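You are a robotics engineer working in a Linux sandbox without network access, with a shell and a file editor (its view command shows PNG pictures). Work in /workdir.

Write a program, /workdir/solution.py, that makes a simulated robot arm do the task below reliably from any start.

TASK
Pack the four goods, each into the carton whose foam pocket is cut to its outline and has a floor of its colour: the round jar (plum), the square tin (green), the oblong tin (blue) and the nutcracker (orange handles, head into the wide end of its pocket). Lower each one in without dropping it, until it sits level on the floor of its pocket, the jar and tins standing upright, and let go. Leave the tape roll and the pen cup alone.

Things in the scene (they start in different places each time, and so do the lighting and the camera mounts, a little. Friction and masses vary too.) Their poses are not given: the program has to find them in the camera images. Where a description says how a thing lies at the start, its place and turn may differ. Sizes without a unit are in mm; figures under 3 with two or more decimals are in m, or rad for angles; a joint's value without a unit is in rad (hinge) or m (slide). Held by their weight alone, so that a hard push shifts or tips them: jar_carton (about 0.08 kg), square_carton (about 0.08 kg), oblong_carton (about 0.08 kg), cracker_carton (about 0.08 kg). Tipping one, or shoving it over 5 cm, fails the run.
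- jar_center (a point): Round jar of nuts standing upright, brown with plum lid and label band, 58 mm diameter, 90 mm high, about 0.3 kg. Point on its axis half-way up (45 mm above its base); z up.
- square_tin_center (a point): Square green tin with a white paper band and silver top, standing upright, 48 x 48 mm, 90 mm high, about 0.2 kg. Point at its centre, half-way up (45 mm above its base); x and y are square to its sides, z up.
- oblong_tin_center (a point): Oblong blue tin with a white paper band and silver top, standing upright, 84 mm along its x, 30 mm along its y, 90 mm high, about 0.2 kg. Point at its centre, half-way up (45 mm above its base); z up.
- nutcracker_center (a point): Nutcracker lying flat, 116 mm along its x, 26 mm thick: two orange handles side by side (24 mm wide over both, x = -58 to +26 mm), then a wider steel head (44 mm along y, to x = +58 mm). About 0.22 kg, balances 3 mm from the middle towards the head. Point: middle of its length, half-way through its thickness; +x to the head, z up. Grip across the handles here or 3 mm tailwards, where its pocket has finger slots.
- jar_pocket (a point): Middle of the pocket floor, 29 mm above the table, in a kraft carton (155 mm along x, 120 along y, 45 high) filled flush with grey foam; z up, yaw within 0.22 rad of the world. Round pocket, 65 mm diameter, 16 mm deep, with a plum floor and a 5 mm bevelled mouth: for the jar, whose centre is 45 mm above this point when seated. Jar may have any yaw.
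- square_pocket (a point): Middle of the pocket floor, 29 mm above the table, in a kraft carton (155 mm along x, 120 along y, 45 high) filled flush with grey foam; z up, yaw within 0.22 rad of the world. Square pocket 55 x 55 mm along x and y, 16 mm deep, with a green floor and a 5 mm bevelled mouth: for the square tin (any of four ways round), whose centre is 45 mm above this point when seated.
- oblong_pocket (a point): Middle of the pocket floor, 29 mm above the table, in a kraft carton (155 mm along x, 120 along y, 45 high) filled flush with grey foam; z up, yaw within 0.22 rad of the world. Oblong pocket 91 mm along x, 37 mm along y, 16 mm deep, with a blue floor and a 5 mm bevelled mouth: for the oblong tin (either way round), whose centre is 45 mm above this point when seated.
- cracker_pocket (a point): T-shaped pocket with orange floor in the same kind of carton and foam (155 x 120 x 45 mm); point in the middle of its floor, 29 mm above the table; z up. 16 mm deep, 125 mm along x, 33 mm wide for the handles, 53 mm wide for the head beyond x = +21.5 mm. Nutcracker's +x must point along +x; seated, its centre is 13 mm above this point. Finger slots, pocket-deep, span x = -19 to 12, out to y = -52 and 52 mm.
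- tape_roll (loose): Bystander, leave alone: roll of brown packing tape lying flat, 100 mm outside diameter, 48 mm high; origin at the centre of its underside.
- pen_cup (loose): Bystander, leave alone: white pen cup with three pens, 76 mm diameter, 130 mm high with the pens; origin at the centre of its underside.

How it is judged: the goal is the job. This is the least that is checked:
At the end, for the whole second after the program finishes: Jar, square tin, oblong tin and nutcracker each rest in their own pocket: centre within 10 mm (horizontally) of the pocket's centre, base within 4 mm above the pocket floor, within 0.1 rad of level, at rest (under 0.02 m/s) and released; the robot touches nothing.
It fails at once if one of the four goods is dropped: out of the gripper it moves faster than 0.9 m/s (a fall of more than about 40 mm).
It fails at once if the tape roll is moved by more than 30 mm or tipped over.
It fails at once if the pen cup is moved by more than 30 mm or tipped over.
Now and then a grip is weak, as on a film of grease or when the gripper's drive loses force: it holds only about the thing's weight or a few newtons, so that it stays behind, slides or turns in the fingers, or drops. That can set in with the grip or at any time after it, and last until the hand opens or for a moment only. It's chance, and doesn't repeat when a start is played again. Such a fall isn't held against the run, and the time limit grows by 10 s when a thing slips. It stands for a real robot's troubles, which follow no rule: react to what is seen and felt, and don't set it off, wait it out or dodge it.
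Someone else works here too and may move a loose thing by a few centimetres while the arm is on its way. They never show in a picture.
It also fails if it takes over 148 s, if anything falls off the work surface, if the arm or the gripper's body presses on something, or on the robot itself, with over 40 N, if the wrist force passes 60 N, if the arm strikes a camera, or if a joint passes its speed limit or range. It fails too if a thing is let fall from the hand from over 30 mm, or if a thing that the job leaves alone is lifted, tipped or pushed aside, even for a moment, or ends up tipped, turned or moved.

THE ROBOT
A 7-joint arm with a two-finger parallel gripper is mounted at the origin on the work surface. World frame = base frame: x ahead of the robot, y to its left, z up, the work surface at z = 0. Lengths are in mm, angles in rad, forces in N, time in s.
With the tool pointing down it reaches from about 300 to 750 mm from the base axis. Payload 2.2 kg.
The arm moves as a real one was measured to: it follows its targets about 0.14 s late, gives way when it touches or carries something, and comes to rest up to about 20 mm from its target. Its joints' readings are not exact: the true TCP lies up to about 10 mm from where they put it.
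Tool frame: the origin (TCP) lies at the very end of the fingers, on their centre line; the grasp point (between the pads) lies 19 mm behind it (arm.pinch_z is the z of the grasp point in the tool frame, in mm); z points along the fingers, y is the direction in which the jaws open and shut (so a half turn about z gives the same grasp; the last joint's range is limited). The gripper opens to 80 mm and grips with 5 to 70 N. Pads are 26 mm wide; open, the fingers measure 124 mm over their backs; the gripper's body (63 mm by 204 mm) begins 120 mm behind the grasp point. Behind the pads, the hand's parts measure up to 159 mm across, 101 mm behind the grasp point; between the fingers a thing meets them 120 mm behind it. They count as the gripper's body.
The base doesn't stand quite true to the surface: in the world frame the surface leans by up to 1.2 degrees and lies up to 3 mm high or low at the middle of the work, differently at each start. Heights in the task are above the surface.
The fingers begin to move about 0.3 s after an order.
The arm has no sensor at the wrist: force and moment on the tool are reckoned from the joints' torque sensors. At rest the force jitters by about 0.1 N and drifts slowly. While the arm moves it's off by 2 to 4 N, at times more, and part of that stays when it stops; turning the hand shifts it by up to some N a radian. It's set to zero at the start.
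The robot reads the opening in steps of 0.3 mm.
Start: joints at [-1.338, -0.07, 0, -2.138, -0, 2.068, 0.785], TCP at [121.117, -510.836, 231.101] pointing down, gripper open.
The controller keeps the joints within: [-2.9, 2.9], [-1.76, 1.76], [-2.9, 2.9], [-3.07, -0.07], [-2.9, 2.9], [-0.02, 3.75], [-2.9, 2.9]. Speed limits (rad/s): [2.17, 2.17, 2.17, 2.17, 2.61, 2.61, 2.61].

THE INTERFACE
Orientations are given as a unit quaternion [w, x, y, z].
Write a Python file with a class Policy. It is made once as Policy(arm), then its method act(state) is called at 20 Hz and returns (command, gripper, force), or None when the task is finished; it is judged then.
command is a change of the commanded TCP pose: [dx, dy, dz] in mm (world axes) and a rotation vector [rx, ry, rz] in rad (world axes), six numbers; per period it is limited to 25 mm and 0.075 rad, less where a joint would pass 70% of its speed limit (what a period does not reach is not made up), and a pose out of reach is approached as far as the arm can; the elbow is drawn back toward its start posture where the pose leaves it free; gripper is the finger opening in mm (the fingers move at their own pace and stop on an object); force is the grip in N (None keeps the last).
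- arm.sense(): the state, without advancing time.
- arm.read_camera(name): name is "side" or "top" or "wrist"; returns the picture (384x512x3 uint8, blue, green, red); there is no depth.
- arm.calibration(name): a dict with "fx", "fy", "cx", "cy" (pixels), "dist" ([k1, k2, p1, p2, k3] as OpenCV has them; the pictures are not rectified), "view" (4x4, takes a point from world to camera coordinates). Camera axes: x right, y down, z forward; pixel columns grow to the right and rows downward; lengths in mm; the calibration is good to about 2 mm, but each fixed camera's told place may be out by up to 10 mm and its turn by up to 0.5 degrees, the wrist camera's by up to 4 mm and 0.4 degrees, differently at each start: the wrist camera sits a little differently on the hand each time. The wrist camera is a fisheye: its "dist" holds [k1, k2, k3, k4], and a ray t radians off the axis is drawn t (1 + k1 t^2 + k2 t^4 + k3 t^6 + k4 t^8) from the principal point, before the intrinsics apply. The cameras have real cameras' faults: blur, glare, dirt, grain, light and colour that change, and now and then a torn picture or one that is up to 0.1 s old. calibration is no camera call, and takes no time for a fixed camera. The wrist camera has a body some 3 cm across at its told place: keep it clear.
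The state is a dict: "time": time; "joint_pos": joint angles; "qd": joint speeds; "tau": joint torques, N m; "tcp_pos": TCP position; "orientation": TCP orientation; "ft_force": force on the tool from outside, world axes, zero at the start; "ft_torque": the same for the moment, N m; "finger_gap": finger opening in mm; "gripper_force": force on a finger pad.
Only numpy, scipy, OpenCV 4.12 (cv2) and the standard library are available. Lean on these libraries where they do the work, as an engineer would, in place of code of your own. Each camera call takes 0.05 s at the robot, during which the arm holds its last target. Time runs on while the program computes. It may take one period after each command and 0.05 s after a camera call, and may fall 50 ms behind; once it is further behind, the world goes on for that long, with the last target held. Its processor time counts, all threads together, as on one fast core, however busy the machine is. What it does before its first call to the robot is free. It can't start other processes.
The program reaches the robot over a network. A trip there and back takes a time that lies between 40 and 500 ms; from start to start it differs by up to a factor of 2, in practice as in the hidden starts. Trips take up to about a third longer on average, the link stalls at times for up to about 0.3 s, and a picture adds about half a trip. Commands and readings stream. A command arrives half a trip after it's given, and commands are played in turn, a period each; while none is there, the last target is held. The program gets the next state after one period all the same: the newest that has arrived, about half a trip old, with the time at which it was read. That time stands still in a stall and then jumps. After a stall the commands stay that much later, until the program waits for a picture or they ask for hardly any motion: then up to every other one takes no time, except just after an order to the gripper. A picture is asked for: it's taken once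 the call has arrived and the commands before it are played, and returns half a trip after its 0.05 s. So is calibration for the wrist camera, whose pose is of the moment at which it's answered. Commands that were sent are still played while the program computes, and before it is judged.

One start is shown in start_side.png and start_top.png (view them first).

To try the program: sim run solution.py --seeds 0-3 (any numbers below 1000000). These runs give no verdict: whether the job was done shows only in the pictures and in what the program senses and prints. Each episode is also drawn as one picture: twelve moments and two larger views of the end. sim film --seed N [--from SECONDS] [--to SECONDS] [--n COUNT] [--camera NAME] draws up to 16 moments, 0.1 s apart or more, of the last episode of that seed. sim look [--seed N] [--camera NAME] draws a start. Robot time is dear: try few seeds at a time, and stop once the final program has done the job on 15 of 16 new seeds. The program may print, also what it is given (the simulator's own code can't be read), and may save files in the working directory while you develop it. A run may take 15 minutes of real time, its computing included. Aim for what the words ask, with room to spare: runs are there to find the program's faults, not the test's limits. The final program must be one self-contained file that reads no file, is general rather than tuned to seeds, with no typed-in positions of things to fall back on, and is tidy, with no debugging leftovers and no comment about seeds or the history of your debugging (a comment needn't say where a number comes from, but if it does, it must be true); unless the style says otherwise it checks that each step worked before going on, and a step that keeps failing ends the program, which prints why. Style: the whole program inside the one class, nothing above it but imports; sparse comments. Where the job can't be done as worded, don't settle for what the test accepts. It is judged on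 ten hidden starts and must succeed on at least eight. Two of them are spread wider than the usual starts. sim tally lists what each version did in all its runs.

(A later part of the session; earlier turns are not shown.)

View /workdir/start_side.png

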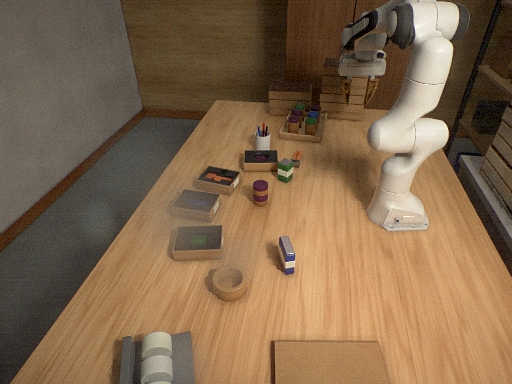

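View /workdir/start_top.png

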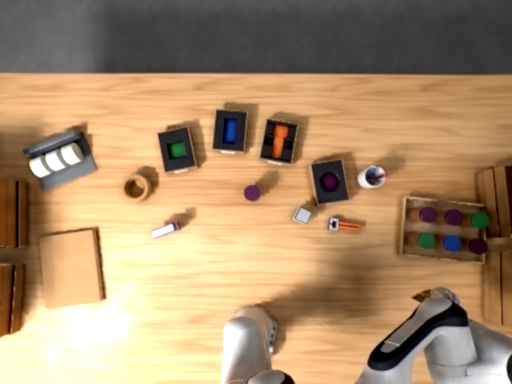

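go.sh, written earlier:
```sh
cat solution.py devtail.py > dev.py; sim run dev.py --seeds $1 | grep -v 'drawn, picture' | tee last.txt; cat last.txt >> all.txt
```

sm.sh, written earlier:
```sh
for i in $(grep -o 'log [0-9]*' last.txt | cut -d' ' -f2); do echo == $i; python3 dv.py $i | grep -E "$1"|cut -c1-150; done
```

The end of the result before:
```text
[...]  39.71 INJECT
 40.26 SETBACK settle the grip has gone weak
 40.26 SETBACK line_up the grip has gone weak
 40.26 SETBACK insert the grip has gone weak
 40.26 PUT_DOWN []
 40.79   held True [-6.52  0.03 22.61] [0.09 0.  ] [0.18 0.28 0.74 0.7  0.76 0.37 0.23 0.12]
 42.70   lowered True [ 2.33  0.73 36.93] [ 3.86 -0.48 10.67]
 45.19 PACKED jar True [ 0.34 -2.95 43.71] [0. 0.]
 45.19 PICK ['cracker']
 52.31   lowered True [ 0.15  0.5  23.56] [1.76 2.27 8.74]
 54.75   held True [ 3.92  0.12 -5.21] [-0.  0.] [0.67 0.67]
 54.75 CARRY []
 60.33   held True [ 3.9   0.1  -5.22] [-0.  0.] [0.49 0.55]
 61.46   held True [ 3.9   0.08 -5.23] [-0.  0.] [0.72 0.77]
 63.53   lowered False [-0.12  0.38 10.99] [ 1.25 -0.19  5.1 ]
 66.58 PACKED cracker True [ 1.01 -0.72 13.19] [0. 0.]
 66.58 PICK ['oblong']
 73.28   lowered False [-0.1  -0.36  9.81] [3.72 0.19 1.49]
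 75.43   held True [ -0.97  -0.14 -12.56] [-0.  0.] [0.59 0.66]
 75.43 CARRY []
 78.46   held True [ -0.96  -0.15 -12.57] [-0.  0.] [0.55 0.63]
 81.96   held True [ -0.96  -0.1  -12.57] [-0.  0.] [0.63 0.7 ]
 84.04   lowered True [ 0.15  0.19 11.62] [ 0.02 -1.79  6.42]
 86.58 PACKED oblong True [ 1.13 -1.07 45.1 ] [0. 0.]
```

```bash
cd /workdir && wc -l solution.py && cat solution.py
```

```bash
cd /workdir && cat go.sh sm.sh devtail.py ends.py off.py; sim tally
```

```text
1126 solution.py
import cv2
import numpy as np
from scipy import ndimage, optimize, sparse, spatial
from scipy.spatial.transform import Rotation


class Policy:
    """Packs four goods into their cartons, guided by the wrist camera.

    Poses are 4x4 matrices in mm. The job is a generator that yields one command per period.
    """

    class Setback(Exception):
        """A step did not work; the thing is tried again."""

    class Slip(Setback):
        """The grip has failed."""

    class Stop(Exception):
        """The job cannot go on."""

    WIDTH = dict(jar=58, square=48, oblong=30, cracker=24)
    WAYS_ROUND = dict(jar=12, square=4, oblong=2, cracker=1)
    # Brightness, red/green and blue/green as log ratios to the table's wood.
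    COLOUR = dict(
        kraft=(0, .04, -.02), foam=(-.75, -.18, .29), plum=(-.5, .14, .47), green=(-.5, -.6, -.08),
        blue=(-.5, -.46, .68), orange=(-.2, .32, -.14), silver=(.12, -.2, .25), paper=(0, -.13, .16),
        brown=(-.45, .14, -.08), steel=(-.15, -.2, .28), hole=(-.8, -.05, .1), tape=(.1, .03, -.05),
        amber=(-.35, .1, -.22), shade=(-.6, .1, -.1), white=(.1, -.18, .23), pens=(-.3, -.17, .27))
    CHANNEL_WEIGHT = np.array([.4, 1, 1], np.float32)
    # Modified DH table (m, m, quarter turns), and a model of the arm's give and joint friction.
    LINKS = ((0, .333, 0), (0, 0, -1), (0, .316, 1), (.0825, 0, 1), (-.0825, .384, -1), (0, 0, 1), (.088, 0, 1))
    FLANGE, TIP = .107, .3123
    JOINT_RANGE = np.array([[-2.9, -1.76, -2.9, -3.0, -2.9, 0, -2.9], [2.9, 1.76, 2.9, -.3, 2.9, 3.7, 2.9]])
    JOINT_SPEED = np.array([2.17, 2.17, 2.17, 2.17, 2.61, 2.61, 2.61])
    JOINT_STIFFNESS = np.diag([40., 30, 50, 25, 35, 25, 10])
    FLANGE_STIFFNESS = np.diag([400., 400, 400, 15, 15, 15])
    FRICTION = np.array([0, 1.15, 0, .8, .45, .42, .3])
    MAX_BIAS = np.array([60, 60, 60, .4, .4, .4])
    TO_MM = np.array([1e3, 1e3, 1e3, 1, 1, 1])

    PERIOD = .05
    TIME_LIMIT, SLIP_ALLOWANCE = 147, 10
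    GRIP_FORCE = 45
    SAFE_HEIGHT = 160
    CARRY_GAP = 17
    POCKET_DEPTH = 16
    WORK_AREA = (220, -560), (570, 1120)
    # How far a fit may stray from its start: mm along and rad about three axes.
    UPRIGHT = (30, 30, 8, .01, .01, .3)
    STANDING = (30, 30, 1.3, .006, .006, .3)
    LEANING = (30, 30, 20, .3, .3, .3)
    SLIDING = (15, .4, 15, .005, .2, .01)
    SURE = .42

    def __init__(self, arm):
        cv2.setNumThreads(1)
        self.arm = arm
        self.parts = self.build_models()
        self.outline = {name: self.edges(parts)[0] for name, parts in self.parts.items()}
        pens = self.edges([(True, np.array([0, 0, 130]), np.array([50, 50, .1]), None)])[0]
        self.hull = {**self.outline, "cup": np.vstack([self.outline["cup"], pens])}
        self.scene, self.holding, self.held = {}, None, None
        self.surface = np.zeros(3)
        self.handled, self.watch_grip, self.grip_quality = set(), False, .6
        self.opening, self.deadline = 80, self.TIME_LIMIT
        self.bias, self.backlash = np.zeros(6), np.zeros(7)
        self.in_flight, self.lag = [np.zeros(6)] * 3, np.zeros(6)
        self.job = self.run()

    def act(self, state):
        self.state = state
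        return next(self.job, None)

    # The job

    def run(self):
        self.start()
        try:
            yield from self.survey()
            tries = dict.fromkeys(self.WIDTH, 0)
            left = list(tries)
            while left:
                name = max(left, key=lambda good: self.ease(good) - 5 * tries[good])
                tries[name] += 1
                if tries[name] > 5:
                    raise self.Stop(f"the {name} keeps failing")
                try:
                    yield from self.pack(name)
                    left.remove(name)
                except self.Setback as why:
                    print(f"{self.state['time']:.1f} s, {name}: {why}")
                    self.deadline += self.SLIP_ALLOWANCE * isinstance(why, self.Slip)
                    yield from self.recover(name)
                    if self.is_packed(name, 6):
                        left.remove(name)
            print("All four goods are packed.")
        except self.Stop as why:
            print(f"Stopped: {why}.")

    def start(self):
        calibration = self.arm.calibration("wrist")
        self.state = self.arm.sense()
        self.target = self.commanded = self.tool()
        self.mount = calibration["view"] @ self.tool()
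        self.dist = np.array(calibration["dist"], float)
        self.lens = np.array([[calibration["fx"], 0, calibration["cx"]],
                              [0, calibration["fy"], calibration["cy"]], [0, 0, 1]])
        self.trace_pixels()

    def trace_pixels(self):
        """The ray of every second pixel, and where the picture is not taken up by the hand's body."""
        pixels = np.dstack(np.meshgrid(np.arange(0., 512, 2), np.arange(0., 384, 2)))
        rays = cv2.fisheye.undistortPoints(pixels.reshape(-1, 1, 2), self.lens, self.dist).reshape(pixels.shape)
        rays = np.dstack([rays, np.ones(rays.shape[:2])])
        self.rays = rays / np.linalg.norm(rays, axis=2, keepdims=True)
        ahead, _, down = (rays @ self.mount[:3, :3]).transpose(2, 0, 1)
        self.above_hand = np.kron((ahead > -1.05 * down) & (down > 0), np.ones((2, 2), bool))

    def sweep(self):
        """Pictures from three places high over the work area, the nearest first."""
        shots = []
        for bearing in np.array([-.62, 0, .62]) * (1 if self.target[1, 3] < 0 else -1):
            yield from self.travel(self.pointing_down((480 * np.cos(bearing), 480 * np.sin(bearing), 310), bearing))
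            yield from self.settle(tolerance=10)
            shots.append(self.shoot())
        return shots

    def survey(self):
        for _ in range(2):
            shots = yield from self.sweep()
            self.calibrate_on_fingers(shots)
            missing = self.find_all([self.make_view(*shot) for shot in shots])
            if not missing:
                return
        raise self.Stop("cannot find the " + ", ".join(missing))

    def pack(self, name):
        yield from self.pick(name)
        if self.fit_to_pack():
            yield from self.carry(self.seat(), self.POCKET_DEPTH)
            if (yield from self.insert()):
                yield from self.release()
                view = yield from self.look()
                self.locate(name + " carton", view)
                if self.locate(name, view) and self.is_packed(name, 8):
                    return
                raise self.Setback("not seen seated in its pocket")
        yield from self.carry(self.free_spot(), 0)
        raise self.Setback("put down for a better grip")

    def pick(self, name):
        grasp, self.opening, _ = self.plan_grasp(name)
        yield from self.travel(self.raised(grasp, self.SAFE_HEIGHT + self.table(grasp) - grasp[2, 3]))
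        for attempt in range(5):
            view = yield from self.look()
            if not self.locate(name, view):
                raise self.Setback("not where it was seen")
            if not attempt:
                self.refresh(view, name)
            grasp, self.opening, room = self.plan_grasp(name)
            if room < -3:
                raise self.Setback("no room for the fingers")
            above = self.raised(grasp, self.top(name, self.scene[name]) + 22 - grasp[2, 3])
            error = self.difference(above, view["tool"])
            if attempt and np.hypot(*error[:2]) < 3 + attempt and np.linalg.norm(error[3:]) < .04 + .02 * attempt:
                break
            if np.hypot(*error[:2]) > 12 or abs(error[5]) > .15:
                yield from self.travel(self.raised(above, self.target[2, 3] - above[2, 3]), direct=True)
            yield from self.move(above)
            yield from self.settle()
        else:
            raise self.Setback("cannot line up with it")
        yield from self.move(self.raised(grasp, self.target[2, 3] - 4 - grasp[2, 3]))
        if name == "cracker":
            yield from self.feel_for_support(grasp)
        elif (yield from self.lower(grasp, speed=70, limit=9)):
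            raise self.Setback("the fingers met something on the way down")
        yield from self.settle(timeout=.5)
        held = np.linalg.inv(grasp) @ self.scene[name]
        held[[0, 2], 3] = (np.linalg.inv(self.tool()) @ self.scene[name])[[0, 2], 3]
        self.handled.add(name)
        yield from self.grip(name)
        self.holding, self.held, self.watch_grip = name, held, True
        del self.scene[name]
        yield from self.move(self.raised(self.target, self.CARRY_GAP + 3), speed=80)
        yield from self.check_grip(fresh=True)

    def feel_for_support(self, grasp):
        """The flat nutcracker is gripped just above what it lies on, which is found by touch."""
        yield from self.lower(self.raised(grasp, -22), speed=35, limit=5, to_contact=True)
        height = self.tool()[2, 3] - grasp[2, 3]
        if height > 7:
            raise self.Setback("the fingers met something on the way down")
        yield from self.move(self.raised(grasp, max(height, -9) + 3.5), correct=False)

    def grip(self, name):
        opening = self.opening
        for _ in range(2):
            yield from self.jaws(0)
            gap, force = self.state["finger_gap"], self.state["gripper_force"]
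            if abs(gap - self.WIDTH[name]) < 5 and force > .7 * self.GRIP_FORCE:
                return
            yield from self.jaws(max(opening, min(80, gap + 12)))
        raise self.Setback(f"the fingers close to {gap:.0f} mm with {force:.0f} N")

    def carry(self, goal, rim):
        """Take the held thing to just above the tool pose `goal`, as low as the surroundings allow."""
        hover = self.raised(goal, rim + self.CARRY_GAP - 3)
        path, heights = self.plan_carry(hover)
        if heights[0] > heights.min():
            yield from self.move(self.way_out(hover, heights.min()), speed=120)
            path, heights = self.plan_carry(hover)
        low = np.flatnonzero(heights < 1)
        if rim and len(low) and low[-1] > 10:
            yield from self.glide(path[:low[-1] + 1], hover)
            view = yield from self.check_grip()
            self.refresh(view)
            hover = self.raised(self.seat(), rim + self.CARRY_GAP - 3)
            path = self.plan_carry(hover)[0]
        yield from self.glide(path, hover)
        yield from self.move(hover)

    def glide(self, path, goal):
        if path[0, 2] > self.target[2, 3] + 12:
            yield from self.move(self.raised(self.target, path[0, 2] - self.target[2, 3]))
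        yield from self.follow(path[1:], goal, speed=180)

    def insert(self):
        """Line up over the pocket and lower until something bears; True if that is the pocket's floor."""
        for _ in range(2):
            seat = yield from self.line_up()
            if seat is None:
                break
            yield from self.move(self.raised(seat, self.target[2, 3] - 2 - seat[2, 3]))
            yield from self.lower(self.raised(seat, -15), speed=32, limit=6, to_contact=True)
            if self.tool()[2, 3] - seat[2, 3] < 5:
                return True
            print(f"{self.state['time']:.1f} s, {self.holding}: caught on the rim")
            yield from self.move(self.raised(seat, self.POCKET_DEPTH + 13))
        return False

    def line_up(self):
        for attempt in range(4):
            yield from self.settle()
            view = yield from self.check_grip(over_pocket=True)
            if self.locate(self.holding + " carton", view):
                seat = self.seat()
                error = self.difference(seat, view["tool"])
                if np.hypot(*error[:2]) < 3.5 + attempt / 2 and np.linalg.norm(error[3:]) < .04:
                    return seat
                yield from self.move(self.raised(seat, self.POCKET_DEPTH + 13))
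        return None

    def let_go(self):
        self.scene[self.holding] = self.tool() @ self.held
        self.holding, self.watch_grip = None, False

    def release(self):
        opening = min(80, self.state["finger_gap"] + 24)
        self.let_go()
        yield from self.move(self.raised(self.target, self.tool()[2, 3] - 1 - self.target[2, 3]), correct=False)
        yield from self.jaws(opening)
        yield from self.rise()

    def recover(self, name):
        """Put down whatever is still in the hand, then find the thing again."""
        self.watch_grip = False
        if self.holding:
            yield from self.put_down()
        yield from self.rise()
        yield from self.jaws(80)
        view = yield from self.look()
        self.refresh(view, name)
        if self.locate(name, view) > (.5 if name == "cracker" else .6) and self.scene[name][2, 2] > .9:
            return
        yield from self.travel(self.pointing_down(np.r_[self.target[:2, 3], 240], self.yaw(self.target)))
        if not self.find_fallen(name, [(yield from self.look())], self.scene[name][:2, 3] - 160, (320, 320)):
            views = [self.make_view(*shot) for shot in (yield from self.sweep())]
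            if not self.find_fallen(name, views, *self.WORK_AREA):
                raise self.Stop(f"the {name} is lost")
        if name in ("square", "oblong") and self.scene[name][2, 2] < .5:
            yield from self.tell_ends_apart(name)

    def put_down(self):
        """Set the held thing down near where it is, upright and not on the edge of a carton."""
        name = self.holding
        yield from self.settle(tolerance=np.inf, timeout=.3)
        seen = self.state["finger_gap"] > 4 and self.measure_grip(self.make_view(*self.shoot()))
        yield from self.tick(self.target)
        if self.state["finger_gap"] <= 4 or not (seen or self.state["gripper_force"] > 1):
            self.let_go()
            return
        pose = self.target @ self.held
        for carton in (self.scene[good + " carton"] for good in self.WIDTH):
            place = self.apply(np.linalg.inv(carton), pose[:3, 3])
            inside = np.clip(place, (-55, -38, -999), (55, 38, 999))
            if np.abs(place - inside).max() < 55 and self.bottom(name, pose) > carton[2, 3] + self.POCKET_DEPTH + 2:
                shift = self.frame(carton[:3, :3] @ (inside - place))
                if self.room(shift @ self.target, 80, []) > 5:
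                    yield from self.move(shift @ self.target)
                break
        pose = self.target @ self.held
        axis = np.cross(pose[:3, 2], (0, 0, 1))
        if seen and np.linalg.norm(axis) > .15 and self.state["gripper_force"] > self.GRIP_FORCE / 2:
            righted = self.shifted(pose, np.r_[0, 0, 6, axis * .8]) @ np.linalg.inv(self.held)
            if self.room(righted, 80, []) > 5 and self.awkwardness(righted) < 100:
                yield from self.move(righted)
        drop = self.bottom(name, self.target @ self.held) - self.table(self.target)
        if not seen:
            drop = self.target[2, 3] - self.table(self.target)
        yield from self.lower(self.raised(self.target, -max(drop, 0) - 10), speed=45, limit=6, to_contact=True)
< truncated lines 314-872 >
...   clear = self.above_hand.astype(np.uint8)
        unmasked = clear.astype(np.float32)
        for side in (-1, 1):
            self.blank(clear, np.array([(x, side * (gap / 2 + y), -up) for x in (-14.5, 14.5)
                                        for up in range(-2, 125, 9) for y in (-1, min(5 + .45 * up, 27))]))
        smooth = cv2.medianBlur(picture, 3)
        picture = np.where(cv2.absdiff(picture, smooth) > 45, smooth, picture)
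        colour = cv2.transform(np.log(picture + np.float32(10)), np.array([[1, 1, 1], [0, -3, 3], [3, -3, 0]]) / 3)
        colour *= self.CHANNEL_WEIGHT
        small, usable = colour[4::8, 4::8], clear[4::8, 4::8] > 0
        warmth = small[..., 1] - small[..., 2]
        wood = np.median(small[usable & (warmth >= np.quantile(warmth[usable], .4))], axis=0)
        for _ in range(3):
            like = (usable & (np.linalg.norm(small - wood, axis=2) < .13)).astype(np.float32)
            share = cv2.GaussianBlur(like, (0, 0), 5)[..., None]
            wood = (cv2.GaussianBlur(small * like[..., None], (0, 0), 5) + .01 * wood) / (share + .01)
        colour -= cv2.resize(wood, colour.shape[1::-1])
        camera = self.mount @ np.linalg.inv(tool)
        fingers = [("finger", tool @ self.frame(yaw=turn) @ self.frame((0, gap / 2 + .3, -60))) for turn in (0, np.pi)]
        return dict(colour=np.dstack([colour, clear.astype(np.float32)]), with_fingers=np.dstack([colour, unmasked]),
                    fingers=fingers, camera=camera, eye=np.linalg.inv(camera)[:3, 3], tool=tool)

    def cast(self, scene, eye, rays):
        """Distance to and colour of the first thing that each unit ray meets."""
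        depth, colour = np.full(len(rays), np.inf), np.zeros((len(rays), 3), np.float32)
        for name, pose in scene:
            towards = pose[:3, 3] - eye
            near = np.flatnonzero(towards @ towards - (rays @ towards) ** 2 < 105 ** 2)
            if not len(near):
                continue
            d = (rays[near] @ pose[:3, :3]).T + 1e-9
            for index, (curved, centre, half, paint) in enumerate(self.parts[name]):
                o = -towards @ pose[:3, :3] - centre
                middle, spread = -o[:, None] / d, half[:, None] / np.abs(d)
                if curved:
                    flat = d[0] ** 2 + d[1] ** 2
                    middle[:2] = -(o[:2] @ d[:2]) / flat
                    square = middle[0] ** 2 - (o[:2] @ o[:2] - half[0] ** 2) / flat
                    spread[:2] = np.sign(square) * np.sqrt(np.abs(square))
                enter, leave = (middle - spread).max(0), (middle + spread).min(0)
                hit = (enter < leave) & (enter > 0)
                if "carton" in name and index > 1:
                    enter -= self.POCKET_DEPTH / np.abs(d[2])  # a pocket's floor shows through the foam
                hit &= enter < depth[near]
                depth[near[hit]], colour[near[hit]] = enter[hit], paint
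        return depth, colour

    @staticmethod
    def edges(parts, eye=None, pitch=4.):
        """Points on the parts' edges and on their silhouettes from `eye`, and the tangents there."""
        points, tangents = [], []

        def line(a, b):
            n = int(np.linalg.norm(b - a) / pitch)
            if n:
                points.append(np.linspace(a, b, 2 * n + 1)[1::2])
                tangents.append(np.tile(b - a, (n, 1)))

        for curved, centre, half, _ in parts:
            up = half * (0, 0, 1)
            levels = (1,) if half[2] < 1 else (-1, 1)
            if curved:
                a = np.linspace(0, 2 * np.pi, int(2 * np.pi * half[0] / pitch), endpoint=False)
                ring = np.c_[np.cos(a), np.sin(a), 0 * a]
                points += [centre + half[0] * ring + z * up for z in levels]
                tangents += [np.cross(ring, (0, 0, 1))] * len(levels)
                off = np.zeros(3) if eye is None else eye - centre
                if np.hypot(*off[:2]) > half[0]:
                    for side in (-1, 1):
                        a = np.arctan2(off[1], off[0]) + side * np.arccos(half[0] / np.hypot(*off[:2]))
                        foot = centre + half * (np.cos(a), np.sin(a), 0)
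                        line(foot - up, foot + up)
            else:
                corners = centre + half * [(1, 1, 0), (-1, 1, 0), (-1, -1, 0), (1, -1, 0)]
                for a, b in zip(corners, np.roll(corners, 1, axis=0)):
                    line(a - up, a + up)
                    for z in levels:
                        line(a + z * up, b + z * up)
        return np.vstack(points), np.vstack(tangents)

    def probes(self, name, pose, view):
        """The visible colour edges of a thing, each with the colours expected across it."""
        eye = view["eye"]
        scene = {**self.scene, **({self.holding: view["tool"] @ self.held} if self.holding else {}), name: pose}
        scene = list(scene.items()) + (view["fingers"] if name == self.holding else [])
        parts = self.parts[name][1:2] if "carton" in name else self.parts[name]
        local, tangent = self.edges(parts, self.apply(np.linalg.inv(pose), eye))
        rays = self.apply(pose, local) - eye
        reach = np.linalg.norm(rays, axis=1)
        rays /= reach[:, None]
        normal = np.cross(rays, tangent @ pose[:3, :3].T)
        length = np.linalg.norm(normal, axis=1)
        seen = (self.cast(scene, eye, rays)[0] > reach - 2) & (length > .25 * np.linalg.norm(tangent, axis=1))
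        local, rays, normal = local[seen], rays[seen], normal[seen] / length[seen, None]
        fan = rays[:, None] + normal[:, None] * (np.arange(-13.5, 14) / 4 / self.lens[0, 0])[:, None]
        fan /= np.linalg.norm(fan, axis=2, keepdims=True)
        expected = self.cast(scene, eye, fan.reshape(-1, 3))[1].reshape(-1, 28, 3)
        sharp = np.linalg.norm(expected[:, 11] - expected[:, 16], axis=1) > .15
        expected = ndimage.gaussian_filter1d(expected[sharp], 3, axis=1, mode="nearest")
        expected = (expected[:, 1:-1:2] + expected[:, 2::2]) / 2
        return local[sharp], normal[sharp], expected - expected.mean(1, keepdims=True)

    def match(self, pose, view, probes, span):
        """Per edge: how it moves with the pose, how many pixels off it is found, and how alike."""
        local, normal, expected = probes
        points = self.apply(pose, local)
        scale = np.linalg.norm(points - view["eye"], axis=1, keepdims=True) / self.lens[0, 0]
        steps = np.arange(-2 * span - 6, 2 * span + 7) / 2
        lines = points[:, None] + (normal * scale)[:, None] * steps[:, None]
        seen = cv2.remap(view["colour"], self.project(self.apply(view["camera"], lines)), None, cv2.INTER_LINEAR)
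        windows = np.lib.stride_tricks.sliding_window_view(seen[..., :3], 13, axis=1)
        mean = ndimage.uniform_filter1d(seen, 13, axis=1)[:, 6:-6]
        power = ndimage.uniform_filter1d((seen[..., :3] ** 2).sum(2), 13, axis=1)[:, 6:-6]
        variance = 13 * (power - (mean[..., :3] ** 2).sum(2))
        wanted = (expected ** 2).sum((1, 2))[:, None]
        likeness = np.einsum("nsck,nkc->ns", windows, expected) / np.sqrt(wanted * (variance + .12 * wanted))
        likeness *= mean[..., 3] > .99
        best = 1 + (likeness - .15 * (steps[6:-6] / span) ** 2)[:, 1:-1].argmax(1)
        a, b, c = (likeness[np.arange(len(best)), best + k] for k in (-1, 0, 1))
        shift = steps[6 + best] + np.clip((c - a) / np.maximum(4 * (2 * b - a - c), 1e-6), -.25, .25)
        rows = np.c_[normal, np.cross(points - pose[:3, 3], normal)] / scale
        return np.c_[rows, shift, b][mean[:, 2 * span, 3] > .99]

    def fit(self, name, guess, views, slack, axes=np.eye(4), spans=(7, 4, 2, 2)):
        """Refine a pose on the thing's edges, within `slack` along `axes`. Returns it and a quality up to 1."""
        basis = np.kron(np.eye(2), axes[:3, :3])
        if name == self.holding:
            views = [{**view, "colour": view["with_fingers"]} for view in views]
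        pose, firm = guess, basis @ np.diag(1 / np.square(slack, dtype=float)) @ basis.T
        for k, span in enumerate(spans):
            if k % 2 == 0:
                probes = [(view, self.probes(name, pose, view)) for view in views]
            found = np.vstack([np.zeros((0, 8))] + [self.match(pose, v, p, span) for v, p in probes if len(p[0])])
            if len(found) < 20:
                return guess, 0.
            rows, shift, likeness = found[:, :6], found[:, 6], np.maximum(found[:, 7], 0)
            drift, step = self.difference(pose, guess), np.zeros(6)
            for tolerance in np.geomspace(span, .25 * span, 5):
                weighted = rows.T * (likeness ** 3 / (1 + ((shift - rows @ step) / tolerance) ** 2) ** 2)
                step = np.linalg.solve(weighted @ rows + firm, weighted @ shift - firm @ drift)
            pose = self.shifted(pose, step)
        return pose, np.mean(likeness * np.exp(-((shift - rows @ step) / 1.5) ** 2))

    def evidence(self, name, pose, views):
        """How much better the pictures are explained with the thing at this pose than without it."""
        gain = 0
        for view in views:
            pixels = self.project(self.apply(view["camera"] @ pose, self.outline[name]))
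            (left, top), (right, bottom) = np.clip([pixels.min(0), pixels.max(0) + 2], 0, (511, 383)).astype(int) // 2 * 2
            seen = view["with_fingers"][top:bottom:2, left:right:2].reshape(-1, 4)
            rays = self.rays[top // 2:bottom // 2, left // 2:right // 2].reshape(-1, 3) @ view["camera"][:3, :3]
            rest = [(other, at) for other, at in self.scene.items() if other != name] + view["fingers"]
            (behind, without), (depth, own) = (self.cast(scene, view["eye"], rays) for scene in (rest, [(name, pose)]))
            errors = [np.linalg.norm(seen[:, :3] - colour, axis=1) for colour in (without, 0.8 * own)]
            gain += np.sum(np.clip(errors[0] - errors[1], -.2, .2) * seen[:, 3] * (depth < behind))
        return gain

    def search(self, name, poses, views, corner, size, count, cell=3, apart=False):
        """Slide pictures of the thing in the given poses over a patch of the table; return the best places."""
        height = self.top(name, poses[0])
        extent = self.apply(poses[0], self.outline[name])[:, :2] - poses[0][:2, 3]
        radius = int((np.hypot(*extent.T).max() + 10) / cell)
        shape = tuple(int(side / cell) + 2 * radius + 1 for side in size)
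        origin = np.r_[np.subtract(corner, radius * cell), height]
        x, y = np.meshgrid(*(start + cell * np.arange(n) for start, n in zip(origin, shape)))
        clear = np.ones((384, 512), np.float32)
        if self.holding:
            self.blank(clear, self.apply(self.held, self.outline[self.holding]))
        total = 0
        for view in views:
            plane = np.c_[view["camera"][:3, :2] * cell, self.apply(view["camera"], origin)]
            maps = cv2.fisheye.initUndistortRectifyMap(
                self.lens, self.dist, np.linalg.inv(plane), np.eye(3), shape, cv2.CV_32FC1)
            patch = cv2.remap(view["colour"], *maps, cv2.INTER_LINEAR)
            slant = ((x - view["eye"][0]) ** 2 + (y - view["eye"][1]) ** 2) / (view["eye"][2] - height) ** 2
            trust = patch[..., 3] * cv2.remap(clear, *maps, cv2.INTER_LINEAR) / (1 + slant) ** 4
            total = total + np.dstack([patch[..., :3] * trust[..., None], trust])
        valid = total[..., 3] > 1e-3
        image = (total[..., :3] / np.maximum(total[..., 3:], 1e-3) * valid[..., None]).astype(np.float32)
        power = np.dstack([(image ** 2).sum(2), valid]).astype(np.float32)
        u, v = np.meshgrid(*[cell * np.arange(-radius, radius + 1)] * 2)
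        scores = []
        for pose in poses:
            eye = views[0]["eye"] if len(views) == 1 else pose[:3, 3] + (0, 0, 5000)
            rays = np.c_[u.ravel() + pose[0, 3], v.ravel() + pose[1, 3], np.full(u.size, height)] - eye
            depth, colour = self.cast([(name, pose)], eye, rays / np.linalg.norm(rays, axis=1, keepdims=True))
            inside = np.isfinite(depth).reshape(u.shape).astype(np.float32)
            weight = (inside + cv2.dilate(inside, np.ones((5, 5)))) / 2
            colour = cv2.GaussianBlur(colour.reshape(*u.shape, 3), (0, 0), .6)
            own = np.dstack([weight, weight * (colour ** 2).sum(2)])
            scores.append(2 * cv2.matchTemplate(image, colour * weight[..., None], cv2.TM_CCORR)
                          / (cv2.matchTemplate(power, own, cv2.TM_CCORR) + .1 * own[..., 1].sum()))
        score, which = np.max(scores, axis=0), np.argmax(scores, axis=0)
        if apart:
            for other, pose in self.scene.items():
                taken = (self.apply(pose, 1.25 * self.outline[other])[:, :2] - corner) / cell
                cv2.fillConvexPoly(score, cv2.convexHull(taken.astype(np.int32)), -1.)
        places = []
        for _ in range(count):
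            i, j = cv2.minMaxLoc(score)[3]
            places.append(poses[which[j, i]].copy())
            places[-1][:2, 3] = np.add(corner, (i * cell, j * cell))
            cv2.circle(score, (i, j), 10, -1., -1)
        return places

    # Geometry

    @staticmethod
    def frame(position=(0, 0, 0), yaw=0., pitch=0., roll=0.):
        pose = np.eye(4)
        pose[:3, :3] = Rotation.from_euler("ZYX", [yaw, pitch, roll]).as_matrix()
        pose[:3, 3] = position
        return pose

    def pointing_down(self, position, yaw):
        return self.frame(position, yaw, roll=np.pi)

    def raised(self, pose, height):
        return self.frame((0, 0, height)) @ pose

    def top(self, name, pose):
        return self.apply(pose, self.outline[name])[:, 2].max()

    def bottom(self, name, pose):
        return self.apply(pose, self.outline[name])[:, 2].min()

    @staticmethod
    def heading(pose):
        return np.arctan2(pose[1, 0], pose[0, 0])

    @staticmethod
    def yaw(tool):
        """The tool's turn about the vertical, unwrapped about the middle of the last joint's range."""
        middle = np.arctan2(tool[1, 3], tool[0, 3]) + np.pi / 4
        return middle + (np.arctan2(tool[0, 1], -tool[1, 1]) - middle + np.pi) % (2 * np.pi) - np.pi

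    @staticmethod
    def apply(pose, points):
        return points @ pose[:3, :3].T + pose[:3, 3]

    @staticmethod
    def difference(a, b):
        return np.r_[a[:3, 3] - b[:3, 3], Rotation.from_matrix(a[:3, :3] @ b[:3, :3].T).as_rotvec()]

    @staticmethod
    def shifted(pose, step):
        pose = pose.copy()
        pose[:3, 3] += step[:3]
        pose[:3, :3] = Rotation.from_rotvec(step[3:]).as_matrix() @ pose[:3, :3]
        return pose

    @staticmethod
    def resample(points, spacing):
        along = np.r_[0, np.cumsum(np.linalg.norm(np.diff(points, axis=0), axis=1))]
        wanted = np.linspace(0, along[-1], int(along[-1] / spacing) + 2)
        return np.column_stack([np.interp(wanted, along, column) for column in points.T])
```

```text
cat solution.py devtail.py > dev.py; sim run dev.py --seeds $1 | grep -v 'drawn, picture' | tee last.txt; cat last.txt >> all.txt
for i in $(grep -o 'log [0-9]*' last.txt | cut -d' ' -f2); do echo == $i; python3 dv.py $i | grep -E "$1"|cut -c1-150; done


import pickle, time as _t, traceback
Base = Policy
class Policy(Base):
    def __init__(s, arm):
        s.L=dict(ticks=[],shots=[],ev=[]); s.stack=[]; s.id=int.from_bytes(__import__("os").urandom(4),"big")
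        super().__init__(arm)
    def say(s,*a):
        s.L['ev'].append('%6.2f '%s.state['time']+' '.join(str(np.round(x,3 if np.size(x)==1 else 2)) if isinstance(x,(np.ndarray,float,np.floating)) else str(x) for x in a))
    def act(s, st):
        try: r=super().act(st)
        except Exception: print(traceback.format_exc()); r=None
        s.L['ticks'].append((dict(st),s.target.copy(),s.bias.copy(),s.opening,s.holding,'/'.join(s.stack)))
        if r is None or (st['time']>146 and not s.L.get('lens',None) is not None):
            s.L.update(lens=s.lens,dist=s.dist,mount=s.mount,above=s.above_hand,scene=s.scene,surface=getattr(s,'surface',None))
            pickle.dump(s.L,open('data/run_%d.pkl'%s.id,'wb')); print('log',s.id)
        return r
    def shoot(s):
        r=super().shoot(); s.L['shots'].append(dict(shot=r,t=s.state['time'],scene=dict(s.scene),holding=s.holding,held=s.held,fits=[],stack='/'.join(s.stack))); s.say('shot',len(s.L['shots'])-1,r[1][:3,3]); return r
    def fit(s,name,guess,views,*a,**k):
        r=super().fit(name,guess,views,*a,**k); s.L['shots'][-1]['fits'].append((name,r[0].copy(),r[1])); return r
    def locate(s,name,view,thorough=True):
        b=s.scene[name]; n=len(s.L['shots'][-1]['fits']); r=super().locate(name,view,thorough); d=s.difference(s.scene[name],b)
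        s.say('  locate',name,r,np.array([f[2] for f in s.L['shots'][-1]['fits'][n:]]),d[:3].round(1),d[3:]); return r
    def calibrate_on_fingers(s,sh):
        m=s.mount; super().calibrate_on_fingers(sh); s.say('cal',(np.linalg.inv(m)@s.mount)[:3,3])
    def find_all(s,v):
        r=super().find_all(v); s.say('found',r,[(f[0],round(float(f[2]),2)) for f in s.L['shots'][-1]['fits']]); return r
    def measure_grip(s,*a):
        r=super().measure_grip(*a); s.say('  held',r,s.held[:3,3],s.held[:2,2],np.array([f[2] for f in s.L['shots'][-1]['fits']])[:8]); return r
    def find_fallen(s,n,*a):
        r=super().find_fallen(n,*a); s.say('FALLEN',r,s.scene[n][:3,3],s.scene[n][:3,2]); return r
    def is_packed(s,name,t):
        p=np.linalg.inv(s.scene[name+' carton'])@s.scene[name]; r=super().is_packed(name,t); s.say('PACKED',name,r,p[:3,3],p[:2,2]); return r
def _wrap(n):
    f=getattr(Base,n)
    def g(s,*a,**k):
        s.stack.append(n)
        if n in('pick','carry','line_up','insert','release','recover','put_down'): s.say(n.upper(),[x for x in a if isinstance(x,str)])
        try:
            r=yield from f(s,*a,**k)
            if n=='lower': s.say('  lowered',r,s.difference(s.tool(),a[0])[:3],s.state['ft_force'])
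            if n=='jaws': s.say('  jaws',s.state['finger_gap'],s.state['gripper_force'],s.difference(s.tool(),s.target)[:3])
            return r
        except Base.Setback as e: s.say('SETBACK',n,e); raise
        finally:
            s.stack.pop()
    setattr(Policy,n,g)
for _n in 'line_up glide feel_for_support pick carry insert release recover put_down check_grip lower settle jaws travel move'.split(): _wrap(_n)
import cv2,glob,os,sys,numpy as np
fs=sorted(glob.glob('pics/film_*'),key=os.path.getmtime)[-int(sys.argv[1]):]
ims=[]
for f in fs:
    im=cv2.imread(f)[675+60:675+340,600+90:600+520]; im=cv2.resize(im,None,fx=1.15,fy=1.15); cv2.putText(im,f[5:],(5,18),0,.6,(255,255,255),2); ims.append(im)
ims+=[0*ims[0]]*(-len(ims)%4)
cv2.imwrite('m.png',np.vstack([np.hstack(ims[i:i+4]) for i in range(0,len(ims),4)]))
from dv import *
for i in sys.argv[1:]:
    p,L=load(i); S=L['shots']
    for a,b in zip(S,S[1:]):
        if a['stack'].startswith('insert') and b['stack']=='' :
            n=a['holding']; g=lambda s,n:max([f for f in s['fits'] if f[0]==n],key=lambda f:f[2])[1]
            c0,c1=g(a,n+' carton'),g(b,n+' carton'); o=[f for f in b['fits'] if f[0]==n][0][1]; R=b['shot'][1][:3,:3]
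            rel=[t for t in L['ticks'] if a['t']<t[0]['time']<b['t'] and t[5].startswith('insert/lower')]
            E=[]
            for t in rel:
                p.state=t[0]; T=p.tool()@a['held']; h=p.bottom(n,T)-c0[2,3]
                if h<17: E.append((R.T@(T[:3,3]-c0[:3,3]))[:2])
            print('%-8s'%n,'seen',(R.T@(o[:3,3]-c1[:3,3]))[:2].round(1),'carton moved',(R.T@(c1[:3,3]-c0[:3,3])).round(1),'entry',E[0].round(1),'end',E[-1].round(1),'yaw %.2f'%p.yaw(b['shot'][1]), 'rot',p.difference(o,c1)[5].round(2))
versions 1-4: 9 runs
version 5, dev.py: 1 runs, on seeds 0; peak wrist force 10 N, highest fall 2 mm, largest shift of a thing to be left alone 0 mm
version 6, dev.py: 4 runs, on seeds 1-4; peak wrist force 14 N, highest fall 1 mm, largest shift of a thing to be left alone 0 mm
version 7, dev.py: 4 runs, on seeds 5-8; peak wrist force 14 N, highest fall 0 mm, largest shift of a thing to be left alone 0 mm
version 8, inj_9.py: 1 runs, on seeds 9; peak wrist force 12 N, highest fall 5 mm, largest shift of a thing to be left alone 0 mm
version 9, inj_10.py: 1 runs, on seeds 10; peak wrist force 12 N, highest fall 39 mm, largest shift of a thing to be left alone 0 mm
version 10, inj_11.py: 1 runs, on seeds 11; peak wrist force 9 N, highest fall 1 mm, largest shift of a thing to be left alone 0 mm
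version 11, inj_9.py: 1 runs, on seeds 9; peak wrist force 12 N, highest fall 0 mm, largest shift of a thing to be left alone 0 mm
version 12, inj_11.py: 1 runs, on seeds 11; peak wrist force 12 N, highest fall 0 mm, largest shift of a thing to be left alone 0 mm
version 13, inj_12.py: 1 runs, on seeds 12; peak wrist force 11 N, highest fall 20 mm, largest shift of a thing to be left alone 0 mm
version 14, inj_12.py: 1 runs, on seeds 12; peak wrist force 15 N, highest fall 12 mm, largest shift of a thing to be left alone 0 mm
version 15, inj_13.py: 1 runs, on seeds 13; peak wrist force 13 N, highest fall 18 mm, largest shift of a thing to be left alone 0 mm
version 16, inj_12.py: 1 runs, on seeds 12; peak wrist force 16 N, highest fall 16 mm, largest shift of a thing to be left alone 0 mm
The program as it stands hasn't run.
```

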